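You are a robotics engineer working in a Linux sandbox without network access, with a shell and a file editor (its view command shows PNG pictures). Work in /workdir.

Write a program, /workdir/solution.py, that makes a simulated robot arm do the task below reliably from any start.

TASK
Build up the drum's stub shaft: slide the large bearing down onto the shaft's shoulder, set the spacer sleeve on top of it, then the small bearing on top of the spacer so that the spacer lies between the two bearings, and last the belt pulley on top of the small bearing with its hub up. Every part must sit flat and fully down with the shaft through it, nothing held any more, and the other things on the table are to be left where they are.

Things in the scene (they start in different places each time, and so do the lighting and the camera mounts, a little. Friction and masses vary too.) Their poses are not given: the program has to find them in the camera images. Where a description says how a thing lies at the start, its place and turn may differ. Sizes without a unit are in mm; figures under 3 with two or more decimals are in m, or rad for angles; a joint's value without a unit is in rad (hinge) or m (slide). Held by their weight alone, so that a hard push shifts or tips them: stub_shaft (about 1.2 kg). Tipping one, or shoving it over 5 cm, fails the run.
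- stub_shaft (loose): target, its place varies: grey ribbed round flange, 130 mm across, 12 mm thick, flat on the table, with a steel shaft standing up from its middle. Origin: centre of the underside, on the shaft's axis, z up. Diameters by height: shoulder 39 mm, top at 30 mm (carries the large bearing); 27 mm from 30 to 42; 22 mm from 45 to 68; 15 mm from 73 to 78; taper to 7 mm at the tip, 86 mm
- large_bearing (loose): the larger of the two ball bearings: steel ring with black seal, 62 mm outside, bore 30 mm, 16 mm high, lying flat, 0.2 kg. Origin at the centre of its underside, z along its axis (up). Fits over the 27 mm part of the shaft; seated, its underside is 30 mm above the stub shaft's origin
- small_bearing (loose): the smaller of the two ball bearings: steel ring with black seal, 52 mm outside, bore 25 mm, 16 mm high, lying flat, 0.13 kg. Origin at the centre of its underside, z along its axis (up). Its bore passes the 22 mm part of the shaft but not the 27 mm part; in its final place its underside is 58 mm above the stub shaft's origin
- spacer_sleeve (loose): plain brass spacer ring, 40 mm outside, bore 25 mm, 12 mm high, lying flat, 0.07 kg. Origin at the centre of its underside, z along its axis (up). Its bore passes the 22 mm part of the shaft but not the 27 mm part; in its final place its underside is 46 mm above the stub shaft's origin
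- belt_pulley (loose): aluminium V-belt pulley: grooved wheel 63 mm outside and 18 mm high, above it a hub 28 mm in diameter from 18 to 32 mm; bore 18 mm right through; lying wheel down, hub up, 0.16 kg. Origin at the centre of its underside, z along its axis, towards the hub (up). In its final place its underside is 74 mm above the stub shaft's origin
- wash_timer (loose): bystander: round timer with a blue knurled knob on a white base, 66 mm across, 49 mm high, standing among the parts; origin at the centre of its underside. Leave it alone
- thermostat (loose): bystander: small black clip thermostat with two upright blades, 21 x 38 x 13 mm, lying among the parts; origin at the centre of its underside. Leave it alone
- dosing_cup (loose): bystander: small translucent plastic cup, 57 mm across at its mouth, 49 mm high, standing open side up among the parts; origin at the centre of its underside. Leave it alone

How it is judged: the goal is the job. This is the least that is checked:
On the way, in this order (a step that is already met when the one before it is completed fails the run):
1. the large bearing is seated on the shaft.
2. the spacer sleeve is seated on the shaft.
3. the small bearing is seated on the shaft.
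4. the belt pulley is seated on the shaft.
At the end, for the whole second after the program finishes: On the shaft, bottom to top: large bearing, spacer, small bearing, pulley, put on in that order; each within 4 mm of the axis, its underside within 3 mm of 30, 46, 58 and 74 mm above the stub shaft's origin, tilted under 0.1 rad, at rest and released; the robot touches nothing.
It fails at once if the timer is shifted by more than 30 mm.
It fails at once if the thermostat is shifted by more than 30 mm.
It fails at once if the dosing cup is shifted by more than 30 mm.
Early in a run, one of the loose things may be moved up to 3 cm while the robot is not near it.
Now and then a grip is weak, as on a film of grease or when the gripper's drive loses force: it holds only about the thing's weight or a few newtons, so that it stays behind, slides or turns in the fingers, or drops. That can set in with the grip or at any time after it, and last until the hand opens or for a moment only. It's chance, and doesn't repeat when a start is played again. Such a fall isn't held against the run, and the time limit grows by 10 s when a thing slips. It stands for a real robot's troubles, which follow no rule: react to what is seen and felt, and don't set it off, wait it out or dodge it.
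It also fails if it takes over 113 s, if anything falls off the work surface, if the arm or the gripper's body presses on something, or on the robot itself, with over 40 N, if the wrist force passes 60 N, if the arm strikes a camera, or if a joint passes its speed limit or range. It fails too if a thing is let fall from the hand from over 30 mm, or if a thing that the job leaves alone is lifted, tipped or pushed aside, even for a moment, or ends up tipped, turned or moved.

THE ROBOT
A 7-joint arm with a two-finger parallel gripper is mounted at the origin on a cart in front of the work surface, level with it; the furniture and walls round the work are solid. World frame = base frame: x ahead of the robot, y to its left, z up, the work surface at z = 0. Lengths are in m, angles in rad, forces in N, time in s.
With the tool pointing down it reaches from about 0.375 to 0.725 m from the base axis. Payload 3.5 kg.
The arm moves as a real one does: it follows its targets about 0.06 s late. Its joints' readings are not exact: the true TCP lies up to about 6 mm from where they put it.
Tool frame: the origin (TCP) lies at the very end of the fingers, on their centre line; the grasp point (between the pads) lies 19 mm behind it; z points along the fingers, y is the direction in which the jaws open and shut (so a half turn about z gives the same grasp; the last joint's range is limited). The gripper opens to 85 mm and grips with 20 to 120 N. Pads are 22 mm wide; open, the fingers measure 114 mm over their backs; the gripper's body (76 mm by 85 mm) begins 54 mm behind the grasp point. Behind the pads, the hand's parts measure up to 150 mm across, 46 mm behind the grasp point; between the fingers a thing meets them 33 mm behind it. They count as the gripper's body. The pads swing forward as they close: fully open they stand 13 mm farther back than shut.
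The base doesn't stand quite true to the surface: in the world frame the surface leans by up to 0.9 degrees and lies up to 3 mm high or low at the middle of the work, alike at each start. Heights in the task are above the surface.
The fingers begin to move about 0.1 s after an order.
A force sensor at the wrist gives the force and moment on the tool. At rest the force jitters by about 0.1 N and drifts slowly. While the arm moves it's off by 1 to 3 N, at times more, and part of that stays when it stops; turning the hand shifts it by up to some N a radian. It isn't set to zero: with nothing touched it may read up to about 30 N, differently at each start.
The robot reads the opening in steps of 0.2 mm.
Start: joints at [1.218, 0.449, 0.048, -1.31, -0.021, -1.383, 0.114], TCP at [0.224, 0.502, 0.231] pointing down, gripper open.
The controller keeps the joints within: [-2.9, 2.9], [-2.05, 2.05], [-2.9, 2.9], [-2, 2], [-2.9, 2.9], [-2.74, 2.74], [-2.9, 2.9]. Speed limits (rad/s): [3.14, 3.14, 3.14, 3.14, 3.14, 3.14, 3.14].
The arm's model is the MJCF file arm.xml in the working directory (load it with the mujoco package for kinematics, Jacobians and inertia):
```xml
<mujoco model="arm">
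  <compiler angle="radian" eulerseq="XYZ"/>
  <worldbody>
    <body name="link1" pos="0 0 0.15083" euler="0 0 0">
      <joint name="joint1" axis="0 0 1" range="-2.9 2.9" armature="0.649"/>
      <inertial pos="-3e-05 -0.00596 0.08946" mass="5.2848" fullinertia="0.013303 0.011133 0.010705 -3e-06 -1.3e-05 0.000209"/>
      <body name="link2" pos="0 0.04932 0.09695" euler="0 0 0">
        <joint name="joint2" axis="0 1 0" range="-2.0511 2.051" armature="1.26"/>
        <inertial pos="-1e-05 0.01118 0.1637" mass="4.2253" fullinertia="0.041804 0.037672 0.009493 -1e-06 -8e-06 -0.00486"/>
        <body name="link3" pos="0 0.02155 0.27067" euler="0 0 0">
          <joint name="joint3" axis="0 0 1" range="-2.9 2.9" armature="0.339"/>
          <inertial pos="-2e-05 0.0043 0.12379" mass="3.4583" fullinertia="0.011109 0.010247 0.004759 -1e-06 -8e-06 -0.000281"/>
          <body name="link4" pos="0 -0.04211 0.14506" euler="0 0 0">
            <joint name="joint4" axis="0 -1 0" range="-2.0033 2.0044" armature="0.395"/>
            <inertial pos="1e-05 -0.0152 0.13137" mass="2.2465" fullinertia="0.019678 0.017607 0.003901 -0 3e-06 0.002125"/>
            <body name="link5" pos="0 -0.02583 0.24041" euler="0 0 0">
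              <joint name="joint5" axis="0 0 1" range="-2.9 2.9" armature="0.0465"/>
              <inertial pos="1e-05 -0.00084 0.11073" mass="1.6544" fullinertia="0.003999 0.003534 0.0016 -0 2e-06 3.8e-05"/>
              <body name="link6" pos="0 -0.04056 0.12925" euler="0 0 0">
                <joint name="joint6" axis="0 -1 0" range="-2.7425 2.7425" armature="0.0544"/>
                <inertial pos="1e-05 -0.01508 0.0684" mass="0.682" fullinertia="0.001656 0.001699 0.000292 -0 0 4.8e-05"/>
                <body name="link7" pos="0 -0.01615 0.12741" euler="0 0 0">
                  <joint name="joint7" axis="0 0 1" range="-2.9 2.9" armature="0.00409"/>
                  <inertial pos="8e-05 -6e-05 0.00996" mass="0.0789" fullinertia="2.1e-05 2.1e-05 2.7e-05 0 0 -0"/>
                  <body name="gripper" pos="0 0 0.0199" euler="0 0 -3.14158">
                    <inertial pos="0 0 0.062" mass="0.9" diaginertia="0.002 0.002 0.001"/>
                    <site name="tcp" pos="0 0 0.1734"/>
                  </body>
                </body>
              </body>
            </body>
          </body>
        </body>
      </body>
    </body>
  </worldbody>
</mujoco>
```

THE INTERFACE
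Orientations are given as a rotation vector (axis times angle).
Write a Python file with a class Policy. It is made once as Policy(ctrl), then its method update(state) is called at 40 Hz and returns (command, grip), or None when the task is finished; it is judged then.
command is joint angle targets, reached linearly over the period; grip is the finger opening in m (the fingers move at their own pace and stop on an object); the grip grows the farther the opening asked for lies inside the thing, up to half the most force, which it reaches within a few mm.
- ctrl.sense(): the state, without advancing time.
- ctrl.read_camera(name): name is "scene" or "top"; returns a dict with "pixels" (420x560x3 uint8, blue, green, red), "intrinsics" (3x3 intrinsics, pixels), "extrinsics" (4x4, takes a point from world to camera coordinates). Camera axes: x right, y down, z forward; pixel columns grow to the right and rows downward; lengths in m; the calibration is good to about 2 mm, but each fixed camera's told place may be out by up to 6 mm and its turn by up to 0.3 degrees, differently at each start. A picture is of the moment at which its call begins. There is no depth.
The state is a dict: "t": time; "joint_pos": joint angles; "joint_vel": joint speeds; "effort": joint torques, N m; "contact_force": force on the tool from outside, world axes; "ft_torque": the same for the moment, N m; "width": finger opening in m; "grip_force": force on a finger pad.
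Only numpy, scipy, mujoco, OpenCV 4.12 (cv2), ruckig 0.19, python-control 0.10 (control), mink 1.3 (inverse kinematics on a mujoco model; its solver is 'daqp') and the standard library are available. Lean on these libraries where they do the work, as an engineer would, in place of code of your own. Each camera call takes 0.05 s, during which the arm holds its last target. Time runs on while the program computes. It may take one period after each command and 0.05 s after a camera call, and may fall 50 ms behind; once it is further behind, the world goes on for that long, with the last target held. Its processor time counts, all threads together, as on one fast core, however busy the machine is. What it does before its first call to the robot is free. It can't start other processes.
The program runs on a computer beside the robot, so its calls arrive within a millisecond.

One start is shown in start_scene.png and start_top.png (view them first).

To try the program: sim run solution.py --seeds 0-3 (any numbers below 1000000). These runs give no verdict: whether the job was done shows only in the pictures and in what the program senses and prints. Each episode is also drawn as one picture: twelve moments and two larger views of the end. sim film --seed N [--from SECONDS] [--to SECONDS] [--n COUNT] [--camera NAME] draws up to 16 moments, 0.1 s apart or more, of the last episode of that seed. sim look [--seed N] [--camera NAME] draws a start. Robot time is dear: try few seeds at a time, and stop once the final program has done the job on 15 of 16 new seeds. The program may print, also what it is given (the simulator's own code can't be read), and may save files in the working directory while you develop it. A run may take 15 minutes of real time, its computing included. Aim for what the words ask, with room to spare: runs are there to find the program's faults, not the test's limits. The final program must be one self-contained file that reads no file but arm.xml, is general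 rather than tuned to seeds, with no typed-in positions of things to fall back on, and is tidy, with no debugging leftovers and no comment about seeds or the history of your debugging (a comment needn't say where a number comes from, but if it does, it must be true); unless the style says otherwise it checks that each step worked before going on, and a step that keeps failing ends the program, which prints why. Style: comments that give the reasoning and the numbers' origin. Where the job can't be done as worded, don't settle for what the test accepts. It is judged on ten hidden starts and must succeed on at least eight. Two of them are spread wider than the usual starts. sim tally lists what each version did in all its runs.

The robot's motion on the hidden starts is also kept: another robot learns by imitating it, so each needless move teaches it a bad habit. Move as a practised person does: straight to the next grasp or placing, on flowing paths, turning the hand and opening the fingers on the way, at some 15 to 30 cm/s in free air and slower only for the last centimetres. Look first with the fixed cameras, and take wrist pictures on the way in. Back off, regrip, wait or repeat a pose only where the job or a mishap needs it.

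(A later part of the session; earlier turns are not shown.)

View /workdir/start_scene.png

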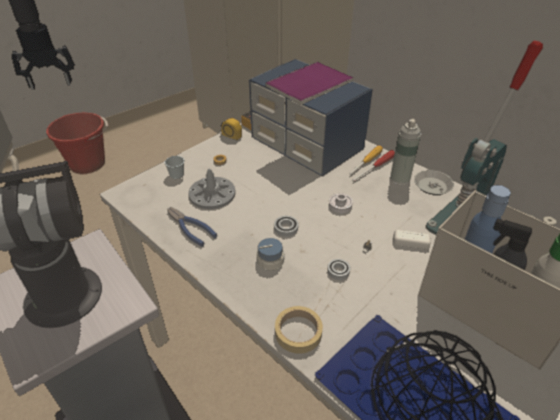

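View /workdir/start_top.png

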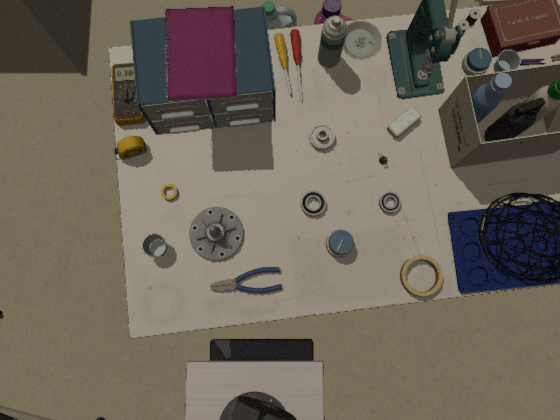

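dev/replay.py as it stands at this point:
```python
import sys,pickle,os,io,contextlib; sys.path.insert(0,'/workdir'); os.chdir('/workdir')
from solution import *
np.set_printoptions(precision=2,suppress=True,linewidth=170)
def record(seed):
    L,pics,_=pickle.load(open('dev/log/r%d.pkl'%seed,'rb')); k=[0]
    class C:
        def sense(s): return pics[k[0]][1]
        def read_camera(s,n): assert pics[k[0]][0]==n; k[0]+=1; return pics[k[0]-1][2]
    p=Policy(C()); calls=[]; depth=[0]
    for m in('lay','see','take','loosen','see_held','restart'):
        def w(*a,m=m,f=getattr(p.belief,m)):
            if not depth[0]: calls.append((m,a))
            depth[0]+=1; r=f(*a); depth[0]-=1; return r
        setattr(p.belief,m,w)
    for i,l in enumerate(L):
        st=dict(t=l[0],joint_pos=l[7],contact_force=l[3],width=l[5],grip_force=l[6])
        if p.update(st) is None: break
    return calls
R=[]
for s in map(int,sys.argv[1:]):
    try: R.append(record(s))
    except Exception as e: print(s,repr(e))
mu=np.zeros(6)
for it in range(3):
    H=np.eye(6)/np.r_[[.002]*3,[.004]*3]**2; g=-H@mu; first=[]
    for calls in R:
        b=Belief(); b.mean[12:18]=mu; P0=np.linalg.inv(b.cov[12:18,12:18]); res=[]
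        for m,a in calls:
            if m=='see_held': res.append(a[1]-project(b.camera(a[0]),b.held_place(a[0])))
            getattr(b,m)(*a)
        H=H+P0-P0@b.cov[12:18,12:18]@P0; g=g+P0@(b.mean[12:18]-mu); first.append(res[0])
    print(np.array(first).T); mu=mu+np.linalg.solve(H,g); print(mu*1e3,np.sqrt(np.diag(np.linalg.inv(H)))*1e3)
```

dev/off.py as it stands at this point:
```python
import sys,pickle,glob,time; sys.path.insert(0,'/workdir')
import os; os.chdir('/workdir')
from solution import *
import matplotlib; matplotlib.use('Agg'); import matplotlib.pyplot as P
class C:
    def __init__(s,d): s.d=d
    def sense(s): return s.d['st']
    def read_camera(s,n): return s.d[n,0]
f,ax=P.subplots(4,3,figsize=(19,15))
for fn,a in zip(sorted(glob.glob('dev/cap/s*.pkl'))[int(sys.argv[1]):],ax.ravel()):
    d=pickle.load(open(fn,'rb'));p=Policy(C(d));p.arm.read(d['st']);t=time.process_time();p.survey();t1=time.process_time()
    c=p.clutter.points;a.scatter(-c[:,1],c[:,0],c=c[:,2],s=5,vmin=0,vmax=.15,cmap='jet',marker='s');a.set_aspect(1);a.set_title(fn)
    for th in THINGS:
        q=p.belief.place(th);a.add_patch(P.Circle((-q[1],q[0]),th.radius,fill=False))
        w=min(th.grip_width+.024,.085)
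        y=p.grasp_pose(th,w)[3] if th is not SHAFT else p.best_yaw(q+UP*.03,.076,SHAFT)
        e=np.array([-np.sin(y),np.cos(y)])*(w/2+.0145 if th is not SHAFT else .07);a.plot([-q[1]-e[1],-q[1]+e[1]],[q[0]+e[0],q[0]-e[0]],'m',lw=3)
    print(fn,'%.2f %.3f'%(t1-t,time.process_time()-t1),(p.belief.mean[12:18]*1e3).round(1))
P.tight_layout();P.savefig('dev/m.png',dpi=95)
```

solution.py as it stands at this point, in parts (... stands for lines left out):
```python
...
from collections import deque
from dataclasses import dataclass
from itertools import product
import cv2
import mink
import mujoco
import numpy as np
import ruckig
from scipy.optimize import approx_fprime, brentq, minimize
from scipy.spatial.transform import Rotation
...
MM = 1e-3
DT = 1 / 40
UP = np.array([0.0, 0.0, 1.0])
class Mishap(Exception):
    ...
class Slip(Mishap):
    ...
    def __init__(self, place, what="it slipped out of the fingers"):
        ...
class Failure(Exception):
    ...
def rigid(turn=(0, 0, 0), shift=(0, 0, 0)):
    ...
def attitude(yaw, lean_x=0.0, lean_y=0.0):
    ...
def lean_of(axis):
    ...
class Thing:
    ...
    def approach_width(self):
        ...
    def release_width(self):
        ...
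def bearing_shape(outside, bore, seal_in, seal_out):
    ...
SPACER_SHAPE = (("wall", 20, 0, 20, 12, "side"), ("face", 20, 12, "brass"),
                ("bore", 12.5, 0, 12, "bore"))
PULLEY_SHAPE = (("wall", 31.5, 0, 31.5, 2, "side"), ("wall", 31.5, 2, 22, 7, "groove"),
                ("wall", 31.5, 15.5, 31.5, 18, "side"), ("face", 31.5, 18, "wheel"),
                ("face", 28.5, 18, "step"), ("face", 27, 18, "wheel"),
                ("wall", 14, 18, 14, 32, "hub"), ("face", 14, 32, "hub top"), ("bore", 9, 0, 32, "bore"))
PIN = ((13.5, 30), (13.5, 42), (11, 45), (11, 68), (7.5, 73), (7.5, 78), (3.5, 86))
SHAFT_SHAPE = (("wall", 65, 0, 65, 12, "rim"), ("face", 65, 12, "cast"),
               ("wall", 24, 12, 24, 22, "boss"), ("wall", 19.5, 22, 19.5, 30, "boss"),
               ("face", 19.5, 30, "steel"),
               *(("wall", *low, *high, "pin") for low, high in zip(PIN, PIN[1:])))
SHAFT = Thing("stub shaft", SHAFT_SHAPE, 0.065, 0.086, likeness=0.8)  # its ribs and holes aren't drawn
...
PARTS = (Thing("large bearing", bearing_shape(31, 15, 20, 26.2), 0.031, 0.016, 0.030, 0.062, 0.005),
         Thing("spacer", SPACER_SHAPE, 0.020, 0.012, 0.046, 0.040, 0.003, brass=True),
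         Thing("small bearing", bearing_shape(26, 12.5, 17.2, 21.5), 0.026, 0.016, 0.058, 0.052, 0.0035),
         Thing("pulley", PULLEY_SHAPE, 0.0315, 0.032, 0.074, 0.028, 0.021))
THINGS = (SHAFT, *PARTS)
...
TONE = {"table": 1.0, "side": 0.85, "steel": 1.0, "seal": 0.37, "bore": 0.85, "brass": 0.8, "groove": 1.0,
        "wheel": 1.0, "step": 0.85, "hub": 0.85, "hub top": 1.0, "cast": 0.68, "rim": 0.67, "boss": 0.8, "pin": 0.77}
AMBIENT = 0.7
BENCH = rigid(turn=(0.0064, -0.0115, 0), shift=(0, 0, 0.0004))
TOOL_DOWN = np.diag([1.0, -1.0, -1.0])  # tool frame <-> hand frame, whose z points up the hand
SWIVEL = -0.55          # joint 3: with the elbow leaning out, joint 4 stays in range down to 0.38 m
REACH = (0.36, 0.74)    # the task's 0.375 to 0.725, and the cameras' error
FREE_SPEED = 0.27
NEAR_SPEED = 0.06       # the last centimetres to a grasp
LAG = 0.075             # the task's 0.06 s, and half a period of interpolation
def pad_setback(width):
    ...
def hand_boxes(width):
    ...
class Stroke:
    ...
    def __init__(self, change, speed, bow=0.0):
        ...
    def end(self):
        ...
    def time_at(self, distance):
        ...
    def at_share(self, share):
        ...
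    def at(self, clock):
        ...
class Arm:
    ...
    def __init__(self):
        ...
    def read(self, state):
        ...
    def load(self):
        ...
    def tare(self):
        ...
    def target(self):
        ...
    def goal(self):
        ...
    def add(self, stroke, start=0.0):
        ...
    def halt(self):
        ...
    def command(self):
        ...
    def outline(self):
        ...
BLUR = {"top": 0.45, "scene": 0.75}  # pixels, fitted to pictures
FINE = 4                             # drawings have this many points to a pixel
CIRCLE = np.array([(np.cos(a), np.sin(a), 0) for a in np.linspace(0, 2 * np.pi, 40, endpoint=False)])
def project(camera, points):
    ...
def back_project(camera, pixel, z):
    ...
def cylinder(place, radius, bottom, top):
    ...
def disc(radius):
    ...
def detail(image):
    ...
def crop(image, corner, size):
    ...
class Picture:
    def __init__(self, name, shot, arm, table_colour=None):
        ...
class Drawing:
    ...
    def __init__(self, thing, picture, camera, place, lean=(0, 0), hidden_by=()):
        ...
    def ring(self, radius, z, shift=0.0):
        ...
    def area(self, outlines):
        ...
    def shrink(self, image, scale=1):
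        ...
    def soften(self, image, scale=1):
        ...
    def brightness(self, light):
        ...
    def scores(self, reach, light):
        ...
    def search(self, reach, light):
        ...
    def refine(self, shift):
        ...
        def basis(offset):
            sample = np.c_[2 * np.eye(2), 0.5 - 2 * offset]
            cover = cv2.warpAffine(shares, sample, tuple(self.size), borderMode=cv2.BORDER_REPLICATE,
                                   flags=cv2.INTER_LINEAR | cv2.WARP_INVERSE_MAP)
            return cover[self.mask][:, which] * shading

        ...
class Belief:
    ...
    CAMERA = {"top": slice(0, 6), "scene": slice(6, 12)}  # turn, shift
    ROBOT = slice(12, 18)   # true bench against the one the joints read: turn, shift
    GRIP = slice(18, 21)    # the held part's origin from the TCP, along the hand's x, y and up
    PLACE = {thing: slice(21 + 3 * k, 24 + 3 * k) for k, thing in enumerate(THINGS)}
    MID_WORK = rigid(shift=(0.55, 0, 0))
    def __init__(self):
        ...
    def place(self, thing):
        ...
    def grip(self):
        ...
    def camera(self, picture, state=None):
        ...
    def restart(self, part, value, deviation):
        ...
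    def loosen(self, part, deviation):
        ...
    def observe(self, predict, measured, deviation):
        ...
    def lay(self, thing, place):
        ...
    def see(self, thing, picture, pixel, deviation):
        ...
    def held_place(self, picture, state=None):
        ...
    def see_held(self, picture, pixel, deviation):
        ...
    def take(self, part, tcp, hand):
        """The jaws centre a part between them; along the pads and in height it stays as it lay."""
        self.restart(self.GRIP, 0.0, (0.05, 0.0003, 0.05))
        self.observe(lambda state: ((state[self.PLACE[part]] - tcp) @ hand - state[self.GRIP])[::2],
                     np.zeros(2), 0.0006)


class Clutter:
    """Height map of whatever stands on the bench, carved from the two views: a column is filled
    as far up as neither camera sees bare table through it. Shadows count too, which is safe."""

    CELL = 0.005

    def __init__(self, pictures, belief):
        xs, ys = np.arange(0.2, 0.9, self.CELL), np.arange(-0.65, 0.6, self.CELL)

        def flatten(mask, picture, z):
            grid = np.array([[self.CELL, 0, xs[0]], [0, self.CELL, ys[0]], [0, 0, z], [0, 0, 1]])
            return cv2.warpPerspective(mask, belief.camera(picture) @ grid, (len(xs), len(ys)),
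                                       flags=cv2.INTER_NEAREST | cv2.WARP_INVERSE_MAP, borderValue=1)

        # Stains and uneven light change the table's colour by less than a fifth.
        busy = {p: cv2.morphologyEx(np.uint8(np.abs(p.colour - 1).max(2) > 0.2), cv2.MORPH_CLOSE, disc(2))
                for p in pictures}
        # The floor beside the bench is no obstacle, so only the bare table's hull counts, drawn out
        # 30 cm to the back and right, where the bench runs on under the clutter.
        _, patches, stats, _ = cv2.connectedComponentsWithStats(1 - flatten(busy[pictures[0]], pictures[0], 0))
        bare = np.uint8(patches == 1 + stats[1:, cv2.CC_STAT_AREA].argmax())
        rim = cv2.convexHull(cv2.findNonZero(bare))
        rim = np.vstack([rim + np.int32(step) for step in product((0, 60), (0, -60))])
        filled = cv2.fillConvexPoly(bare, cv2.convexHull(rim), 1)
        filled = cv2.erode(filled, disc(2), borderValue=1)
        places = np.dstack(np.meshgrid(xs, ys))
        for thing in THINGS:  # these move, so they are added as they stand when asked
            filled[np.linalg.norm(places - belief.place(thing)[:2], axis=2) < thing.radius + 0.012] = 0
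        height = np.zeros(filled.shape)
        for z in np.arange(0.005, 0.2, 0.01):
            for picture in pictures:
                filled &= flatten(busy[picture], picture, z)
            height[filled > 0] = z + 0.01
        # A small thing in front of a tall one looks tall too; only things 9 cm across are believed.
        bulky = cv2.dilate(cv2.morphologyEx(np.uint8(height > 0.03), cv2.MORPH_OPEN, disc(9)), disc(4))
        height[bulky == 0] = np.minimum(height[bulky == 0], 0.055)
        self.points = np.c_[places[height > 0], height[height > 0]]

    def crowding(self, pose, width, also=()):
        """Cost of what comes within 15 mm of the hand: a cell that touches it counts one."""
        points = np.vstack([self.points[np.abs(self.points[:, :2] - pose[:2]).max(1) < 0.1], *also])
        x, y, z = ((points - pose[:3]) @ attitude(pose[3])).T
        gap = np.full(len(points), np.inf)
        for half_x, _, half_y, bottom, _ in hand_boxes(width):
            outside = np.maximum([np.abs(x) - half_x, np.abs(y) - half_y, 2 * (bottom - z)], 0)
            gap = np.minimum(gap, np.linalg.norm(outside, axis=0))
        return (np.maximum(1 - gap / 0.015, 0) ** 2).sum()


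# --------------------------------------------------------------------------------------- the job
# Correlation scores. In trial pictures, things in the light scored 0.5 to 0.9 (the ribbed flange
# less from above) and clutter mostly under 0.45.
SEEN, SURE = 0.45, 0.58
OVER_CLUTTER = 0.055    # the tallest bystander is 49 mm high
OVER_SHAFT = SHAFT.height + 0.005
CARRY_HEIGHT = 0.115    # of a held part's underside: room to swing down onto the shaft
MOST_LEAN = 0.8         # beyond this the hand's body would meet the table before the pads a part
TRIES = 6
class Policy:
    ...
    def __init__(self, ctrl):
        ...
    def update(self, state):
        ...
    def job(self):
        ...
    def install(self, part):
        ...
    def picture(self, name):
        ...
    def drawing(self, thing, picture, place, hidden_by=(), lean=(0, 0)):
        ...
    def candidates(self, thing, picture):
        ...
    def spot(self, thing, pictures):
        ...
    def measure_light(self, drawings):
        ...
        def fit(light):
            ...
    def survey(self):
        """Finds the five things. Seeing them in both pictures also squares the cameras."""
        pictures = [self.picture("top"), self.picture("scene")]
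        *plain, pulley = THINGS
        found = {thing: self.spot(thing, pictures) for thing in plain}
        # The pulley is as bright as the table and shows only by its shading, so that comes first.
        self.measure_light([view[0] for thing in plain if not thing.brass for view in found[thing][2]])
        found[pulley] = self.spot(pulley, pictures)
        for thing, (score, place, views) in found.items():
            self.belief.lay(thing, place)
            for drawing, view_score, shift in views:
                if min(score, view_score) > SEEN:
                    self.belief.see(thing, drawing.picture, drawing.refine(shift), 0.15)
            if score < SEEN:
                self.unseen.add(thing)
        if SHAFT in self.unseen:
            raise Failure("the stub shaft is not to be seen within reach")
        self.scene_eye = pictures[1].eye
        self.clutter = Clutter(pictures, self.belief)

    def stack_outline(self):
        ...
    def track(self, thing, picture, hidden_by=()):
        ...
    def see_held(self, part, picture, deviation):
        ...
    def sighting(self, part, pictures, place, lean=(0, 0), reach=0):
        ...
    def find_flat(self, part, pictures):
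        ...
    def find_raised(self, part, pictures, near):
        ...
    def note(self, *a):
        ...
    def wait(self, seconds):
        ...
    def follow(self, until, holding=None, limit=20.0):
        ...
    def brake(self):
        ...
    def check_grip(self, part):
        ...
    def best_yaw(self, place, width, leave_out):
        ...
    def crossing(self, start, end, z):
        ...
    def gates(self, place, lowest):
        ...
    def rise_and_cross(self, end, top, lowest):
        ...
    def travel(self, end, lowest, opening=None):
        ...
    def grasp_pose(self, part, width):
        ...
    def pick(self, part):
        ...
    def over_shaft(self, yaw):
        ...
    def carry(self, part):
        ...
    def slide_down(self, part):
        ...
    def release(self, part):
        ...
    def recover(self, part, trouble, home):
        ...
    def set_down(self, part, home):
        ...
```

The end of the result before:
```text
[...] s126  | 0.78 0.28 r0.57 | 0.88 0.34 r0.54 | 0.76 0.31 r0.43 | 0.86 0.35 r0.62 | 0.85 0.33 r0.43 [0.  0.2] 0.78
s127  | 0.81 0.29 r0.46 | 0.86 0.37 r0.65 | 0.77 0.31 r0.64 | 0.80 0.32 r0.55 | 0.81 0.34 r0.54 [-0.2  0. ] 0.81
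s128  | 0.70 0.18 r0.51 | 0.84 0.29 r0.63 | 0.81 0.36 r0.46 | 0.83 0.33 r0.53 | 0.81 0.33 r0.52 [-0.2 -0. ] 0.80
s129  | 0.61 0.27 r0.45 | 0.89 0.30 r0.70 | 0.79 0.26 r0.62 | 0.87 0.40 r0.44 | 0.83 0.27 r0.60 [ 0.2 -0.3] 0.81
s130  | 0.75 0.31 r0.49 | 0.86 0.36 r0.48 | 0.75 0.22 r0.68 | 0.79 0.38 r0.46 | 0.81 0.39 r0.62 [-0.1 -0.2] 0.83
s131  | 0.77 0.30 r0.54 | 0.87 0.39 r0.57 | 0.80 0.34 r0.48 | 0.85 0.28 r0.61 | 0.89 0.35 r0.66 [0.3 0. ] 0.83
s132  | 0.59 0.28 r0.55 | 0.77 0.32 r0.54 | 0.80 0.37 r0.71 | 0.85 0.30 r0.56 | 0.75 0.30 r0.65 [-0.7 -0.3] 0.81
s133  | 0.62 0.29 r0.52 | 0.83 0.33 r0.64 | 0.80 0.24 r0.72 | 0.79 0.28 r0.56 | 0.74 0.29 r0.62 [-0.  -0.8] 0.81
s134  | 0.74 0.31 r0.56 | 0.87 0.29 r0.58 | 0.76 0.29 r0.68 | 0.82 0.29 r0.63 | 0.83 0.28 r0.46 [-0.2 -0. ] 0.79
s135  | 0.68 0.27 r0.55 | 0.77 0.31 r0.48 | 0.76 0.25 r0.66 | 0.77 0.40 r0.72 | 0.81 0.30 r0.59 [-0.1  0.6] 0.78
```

```bash
cd /workdir; cat > dev/shade.py <<'E'
import sys,pickle,glob,time; sys.path.insert(0,'/workdir')
import os; os.chdir('/workdir')
from solution import *
o=[]
for sd in range(12):
    L,pics,_=pickle.load(open('dev/log/r%d.pkl'%sd,'rb'));k=[0]
    class C:
        def sense(s): return pics[k[0]][1]
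        def read_camera(s,n): k[0]+=1; return pics[k[0]-1][2]
    p=Policy(C());p.arm.read(pics[0][1]);p.survey();P=PARTS[3]
    while k[0]<len(pics):
        n,st,_,m=pics[k[0]];p.belief.mean=m;pic=p.picture(n)
        D=p.drawing(P,pic,p.belief.place(P));a=crop(pic.colour,D.corner-6,D.size+12);c=a[12:-12,12:-12]
        if D.in_view>.9 and np.median(c)<.8 and np.linalg.norm(pic.tcp[:2]-p.belief.place(SHAFT)[:2])+(st['t']<22)>.02:
            im=np.uint8(np.clip((cv2.resize(a,(260,260),interpolation=cv2.INTER_CUBIC)-.3)*500,0,255));cv2.putText(im,'%d %s %.0f %.2f %.2f'%(sd,n,st['t'],D.search(2,p.light)[0],D.search(2,None)[0]),(2,15),0,.5,(0,0,255));o.append(im)
o+=[o[0]*0]*(-len(o)%6)
cv2.imwrite('dev/m.png',np.vstack([np.hstack(o[i:i+6]) for i in range(0,len(o),6)]))
E
OMP_NUM_THREADS=1 python dev/shade.py
```

View /workdir/dev/m.png

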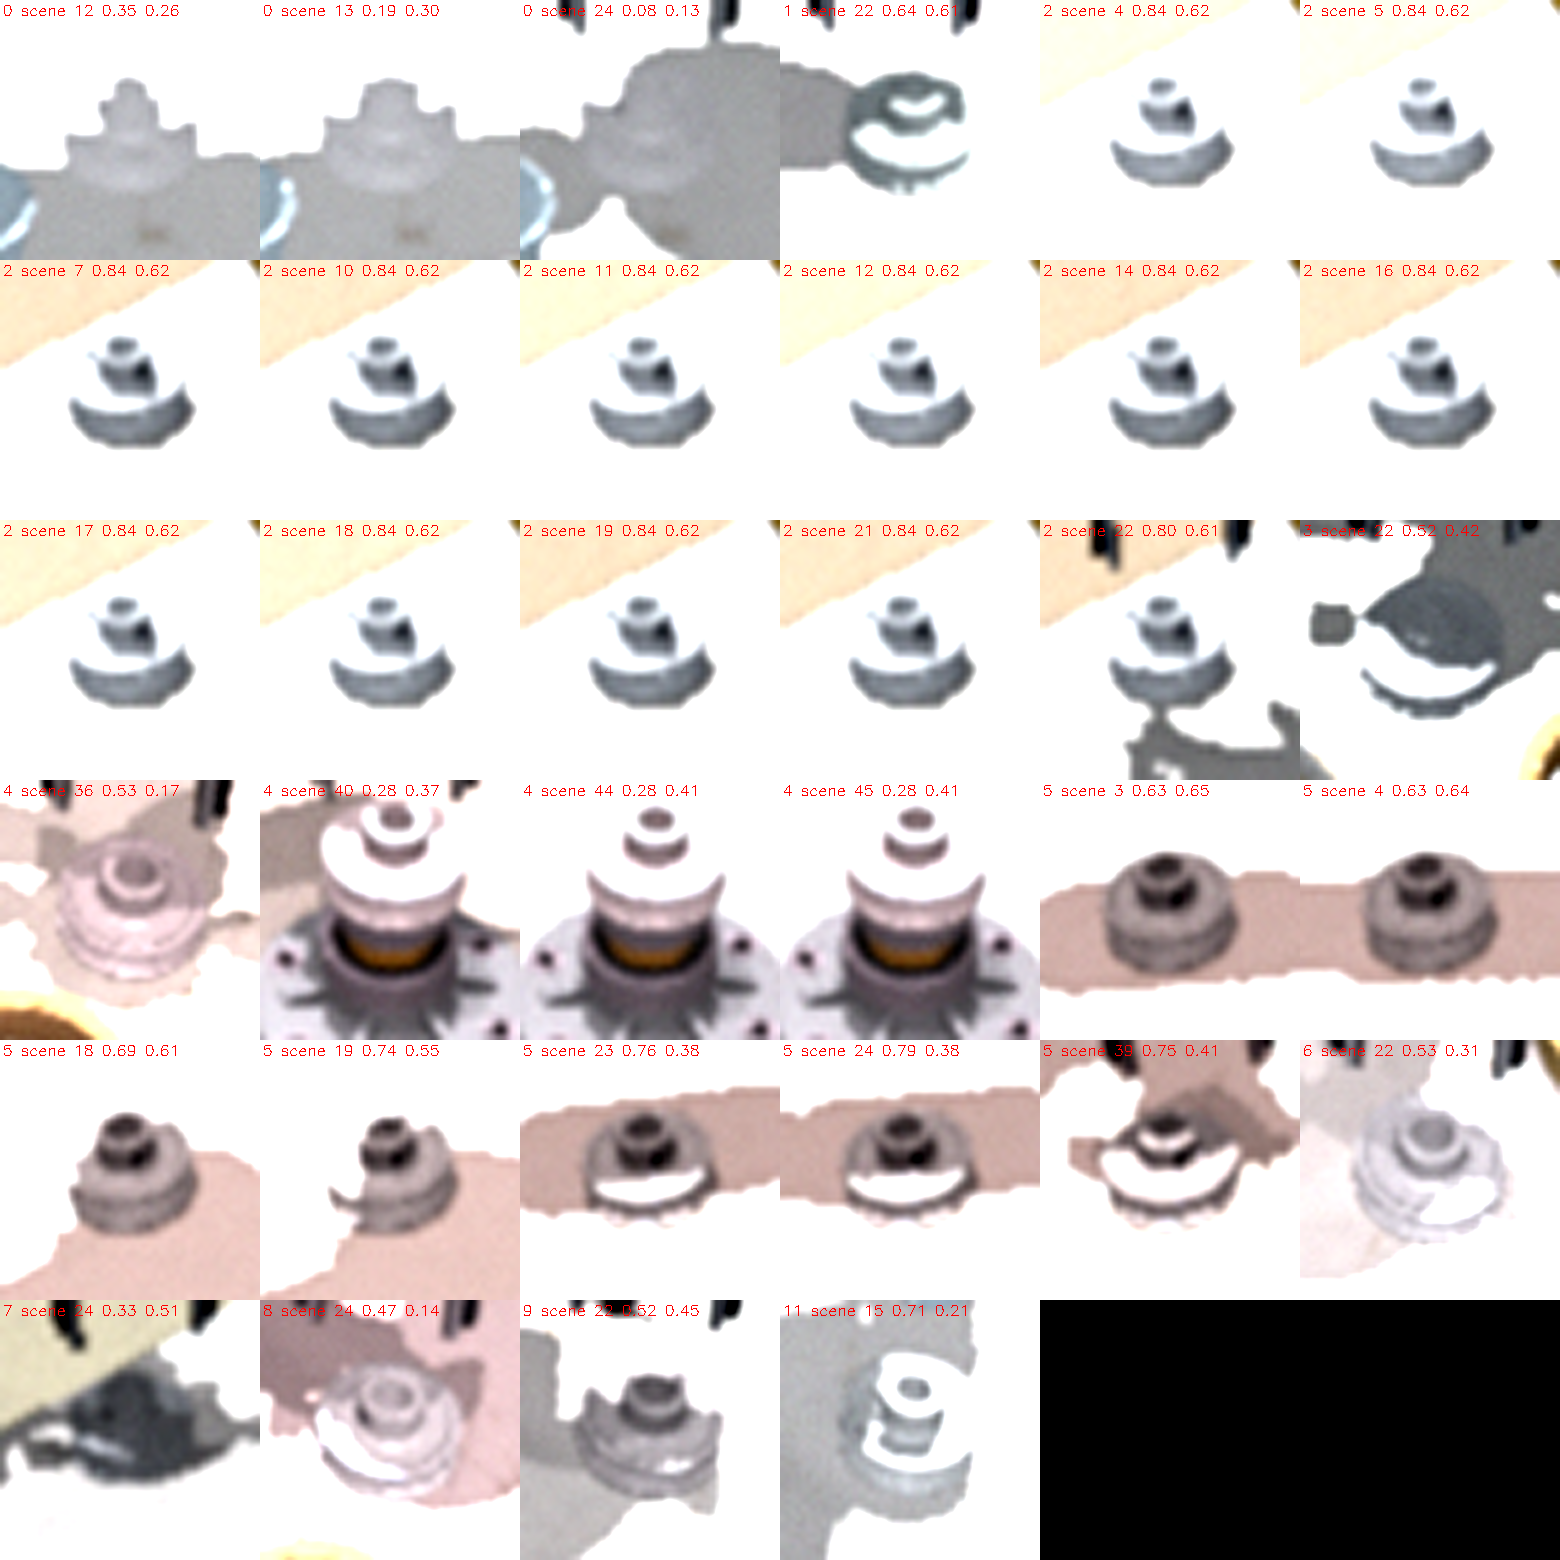

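```bash
cd /workdir; python - <<'E'
s=open('solution.py').read()
def rep(a,b):
    global s
    assert s.count(a)==1,(s.count(a),a)
    s=s.replace(a,b)
rep('''        self.points = np.c_[places[height > 0], height[height > 0]]
''','''        # What looks the same from both sides at table level is most likely a shadow. It still counts
        # a little, as a plain wall can look so too.
        above, aslant = (cv2.GaussianBlur(flatten(picture.colour, picture, 0), (0, 0), 1) for picture in pictures)
        alike = cv2.morphologyEx(np.uint8(np.abs(above - aslant).max(2) < 0.09), cv2.MORPH_OPEN, disc(3))
        self.points = np.c_[places[height > 0], height[height > 0], np.where(alike, 0.03, 1.0)[height > 0]]
''')
rep('''        points = np.vstack([self.points[np.abs(self.points[:, :2] - pose[:2]).max(1) < 0.1], *also])
        x, y, z = ((points - pose[:3]) @ attitude(pose[3])).T
''','''        points = np.vstack([self.points[np.abs(self.points[:, :2] - pose[:2]).max(1) < 0.1],
                            *(np.c_[piece, np.ones(len(piece))] for piece in also)])
        x, y, z = ((points[:, :3] - pose[:3]) @ attitude(pose[3])).T
''')
rep("return (np.maximum(1 - gap / 0.015, 0) ** 2).sum()","return np.maximum(1 - gap / 0.015, 0) ** 2 @ points[:, 3]")
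rep("flags=cv2.INTER_NEAREST | cv2.WARP_INVERSE_MAP","flags=cv2.INTER_LINEAR | cv2.WARP_INVERSE_MAP")
open('solution.py','w').write(s)
s=open('dev/off.py').read()
rep("sorted(glob.glob('dev/cap/s*.pkl'))[int(sys.argv[1]):]","['dev/cap/s%03d.pkl'%int(k) for k in sys.argv[1:]]")
rep("c=p.clutter.points;","c=p.clutter.points;g=c[c[:,3]<1];a.scatter(-g[:,1],g[:,0],c='0.7',s=5,marker='s');c=c[c[:,3]==1];")
open('dev/off.py','w').write(s)
E
OMP_NUM_THREADS=1 python dev/off.py 11 102 106 110 111 114 123 129 132 133 0 7
```

View /workdir/dev/m.png

```text
dev/cap/s011.pkl 0.74 0.079 [ 0.8  0.8  2.5 -1.9  2.4 -2.5]
dev/cap/s102.pkl 0.73 0.068 [ 1.9  1.4  2.5 -2.2  2.3 -3. ]
dev/cap/s106.pkl 0.72 0.062 [ 0.1  0.8  2.5 -2.   2.5 -0.5]
dev/cap/s110.pkl 0.72 0.083 [-0.2  1.3  2.5 -1.7  2.4 -1.6]
dev/cap/s111.pkl 0.73 0.045 [ 0.1  0.2  2.5 -2.   2.4 -0.8]
dev/cap/s114.pkl 0.74 0.068 [ 0.4  1.2  2.5 -1.9  2.7  0.7]
dev/cap/s123.pkl 0.73 0.076 [ 1.3  1.1  2.5 -2.1  2.3 -3. ]
dev/cap/s129.pkl 0.74 0.073 [ 0.1  0.6  2.5 -2.   2.4 -2. ]
dev/cap/s132.pkl 0.74 0.068 [ 2.2  0.7  2.5 -2.1  2.4 -1.6]
dev/cap/s133.pkl 0.76 0.070 [ 1.1  0.4  2.5 -2.   2.4 -1.2]
dev/cap/s000.pkl 0.78 0.066 [ 2.3  1.3  2.5 -2.1  2.4 -2. ]
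dev/cap/s007.pkl 0.78 0.064 [ 1.8  1.2  2.5 -2.2  2.4 -2.6]
```

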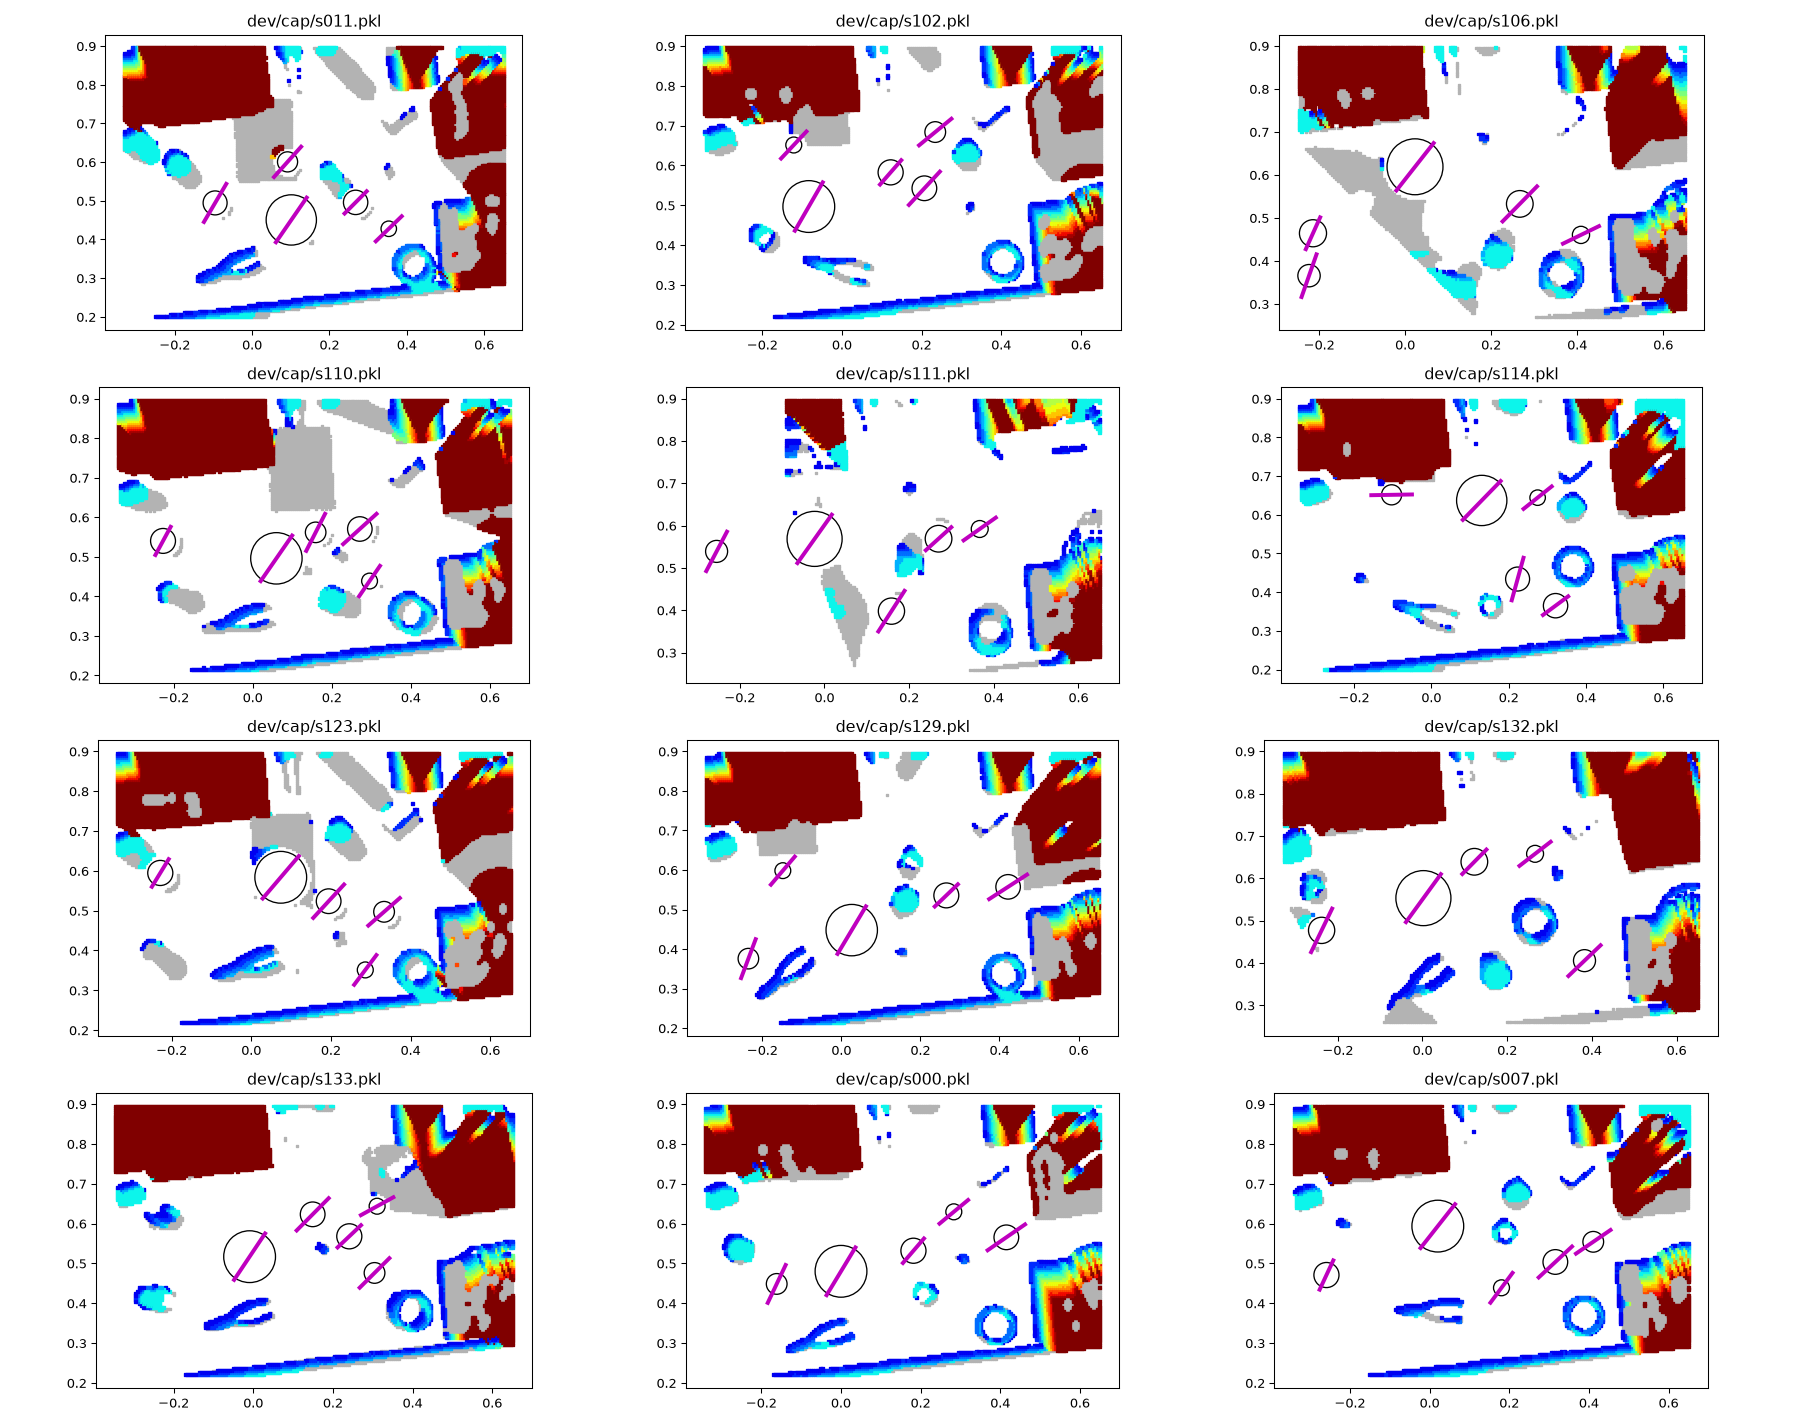

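```bash
cd /workdir; python - <<'E'
s=open('solution.py').read()
def between(a,b,new):
    global s
    i=s.index(a);j=s.index(b,i);s=s[:i]+new+s[j:]
between("class Clutter:","    def crowding(",'''class Clutter:
    """Whatever else stands on the bench, as points (x, y, height, weight) on a 5 mm grid."""

    CELL = 0.005

    def __init__(self, top, side, belief, known):
        xs, ys = np.arange(0.2, 0.9, self.CELL), np.arange(-0.65, 0.6, self.CELL)
        places = np.dstack(np.meshgrid(xs, ys))

        def flatten(image, picture, z=0.0):
            grid = np.array([[self.CELL, 0, xs[0]], [0, self.CELL, ys[0]], [0, 0, z], [0, 0, 1]])
            return cv2.warpPerspective(image, belief.camera(picture) @ grid, (len(xs), len(ys)),
                                       flags=cv2.INTER_LINEAR | cv2.WARP_INVERSE_MAP, borderValue=1)

        def close(mask, radius):
            return cv2.morphologyEx(np.uint8(mask), cv2.MORPH_CLOSE, disc(radius))

        def wider_than(mask, radius):
            return cv2.morphologyEx(np.uint8(mask), cv2.MORPH_OPEN, disc(radius))

        # Not bare table: a colour or an edge beyond what its stains and scratches show in pictures.
        busy = {picture: close((np.abs(picture.colour - 1).max(2) > 0.17) | (np.abs(picture.grey) > 0.05), 3)
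                for picture in (top, side)}
        covered = flatten(busy[top], top)
        # The floor beside the bench is no obstacle, so only the bare table's hull counts, drawn out
        # 30 cm to the back and right, where the bench runs on under the clutter.
        rim = cv2.convexHull(cv2.findNonZero(wider_than(1 - covered, 6)))
        rim = cv2.convexHull(np.vstack([rim + np.int32(step) for step in product((0, 60), (0, -60))]))
        covered &= cv2.fillConvexPoly(np.zeros_like(covered), rim, 1)
        for thing in known:  # these move, so they are added where they stand when asked
            covered[np.linalg.norm(places - belief.place(thing)[:2], axis=2) < thing.radius + 0.012] = 0

        # Small things reach as high as the side view shows no table through them.
        height, filled = 0.015 * covered, covered.copy()
        for z in np.arange(0.015, OVER_CLUTTER, 0.01):
            filled &= flatten(busy[top], top, z) & flatten(busy[side], side, z)
            height[filled > 0] = min(z + 0.01, OVER_CLUTTER)
        # A patch over 6 cm wide that looks alike from both sides is most likely a shadow. It still
        # counts a little, as a plain wall can look so too.
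        above, aslant = (cv2.GaussianBlur(flatten(picture.colour, picture), (0, 0), 1) for picture in (top, side))
        shadow = wider_than(np.abs(above - aslant).max(2) < 0.09, 6)
        # Anything else over 9 cm wide is furniture, and is taken to stand higher than the hand goes.
        furniture = cv2.dilate(wider_than(close(covered & (1 - shadow), 3), 9), disc(2)) & close(covered, 3) & (1 - shadow)
        height[furniture > 0] = 0.2
        self.points = np.dstack([places, height, np.where(shadow, 0.15, 1.0)])[height > 0]

''')
s=s.replace("Clutter(pictures, self.belief)","Clutter(*pictures, self.belief, set(THINGS) - self.unseen)")
open('solution.py','w').write(s)
E
OMP_NUM_THREADS=1 python dev/off.py 11 102 106 110 111 114 123 129 117 133 0 7
```

View /workdir/dev/m.png

```text
dev/cap/s011.pkl 0.72 0.090 [ 0.8  0.8  2.5 -1.9  2.4 -2.5]
dev/cap/s102.pkl 0.71 0.079 [ 1.9  1.4  2.5 -2.2  2.3 -3. ]
dev/cap/s106.pkl 0.72 0.089 [ 0.1  0.8  2.5 -2.   2.5 -0.5]
dev/cap/s110.pkl 0.71 0.097 [-0.2  1.3  2.5 -1.7  2.4 -1.6]
dev/cap/s111.pkl 0.72 0.086 [ 0.1  0.2  2.5 -2.   2.4 -0.8]
dev/cap/s114.pkl 0.71 0.075 [ 0.4  1.2  2.5 -1.9  2.7  0.7]
dev/cap/s123.pkl 0.70 0.089 [ 1.3  1.1  2.5 -2.1  2.3 -3. ]
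dev/cap/s129.pkl 0.70 0.080 [ 0.1  0.6  2.5 -2.   2.4 -2. ]
dev/cap/s117.pkl 0.67 0.077 [ 1.4  2.2  2.5 -2.1  2.2 -3.5]
dev/cap/s133.pkl 0.69 0.077 [ 1.1  0.4  2.5 -2.   2.4 -1.2]
dev/cap/s000.pkl 0.70 0.071 [ 2.3  1.3  2.5 -2.1  2.4 -2. ]
dev/cap/s007.pkl 0.70 0.072 [ 1.8  1.2  2.5 -2.2  2.4 -2.6]
```

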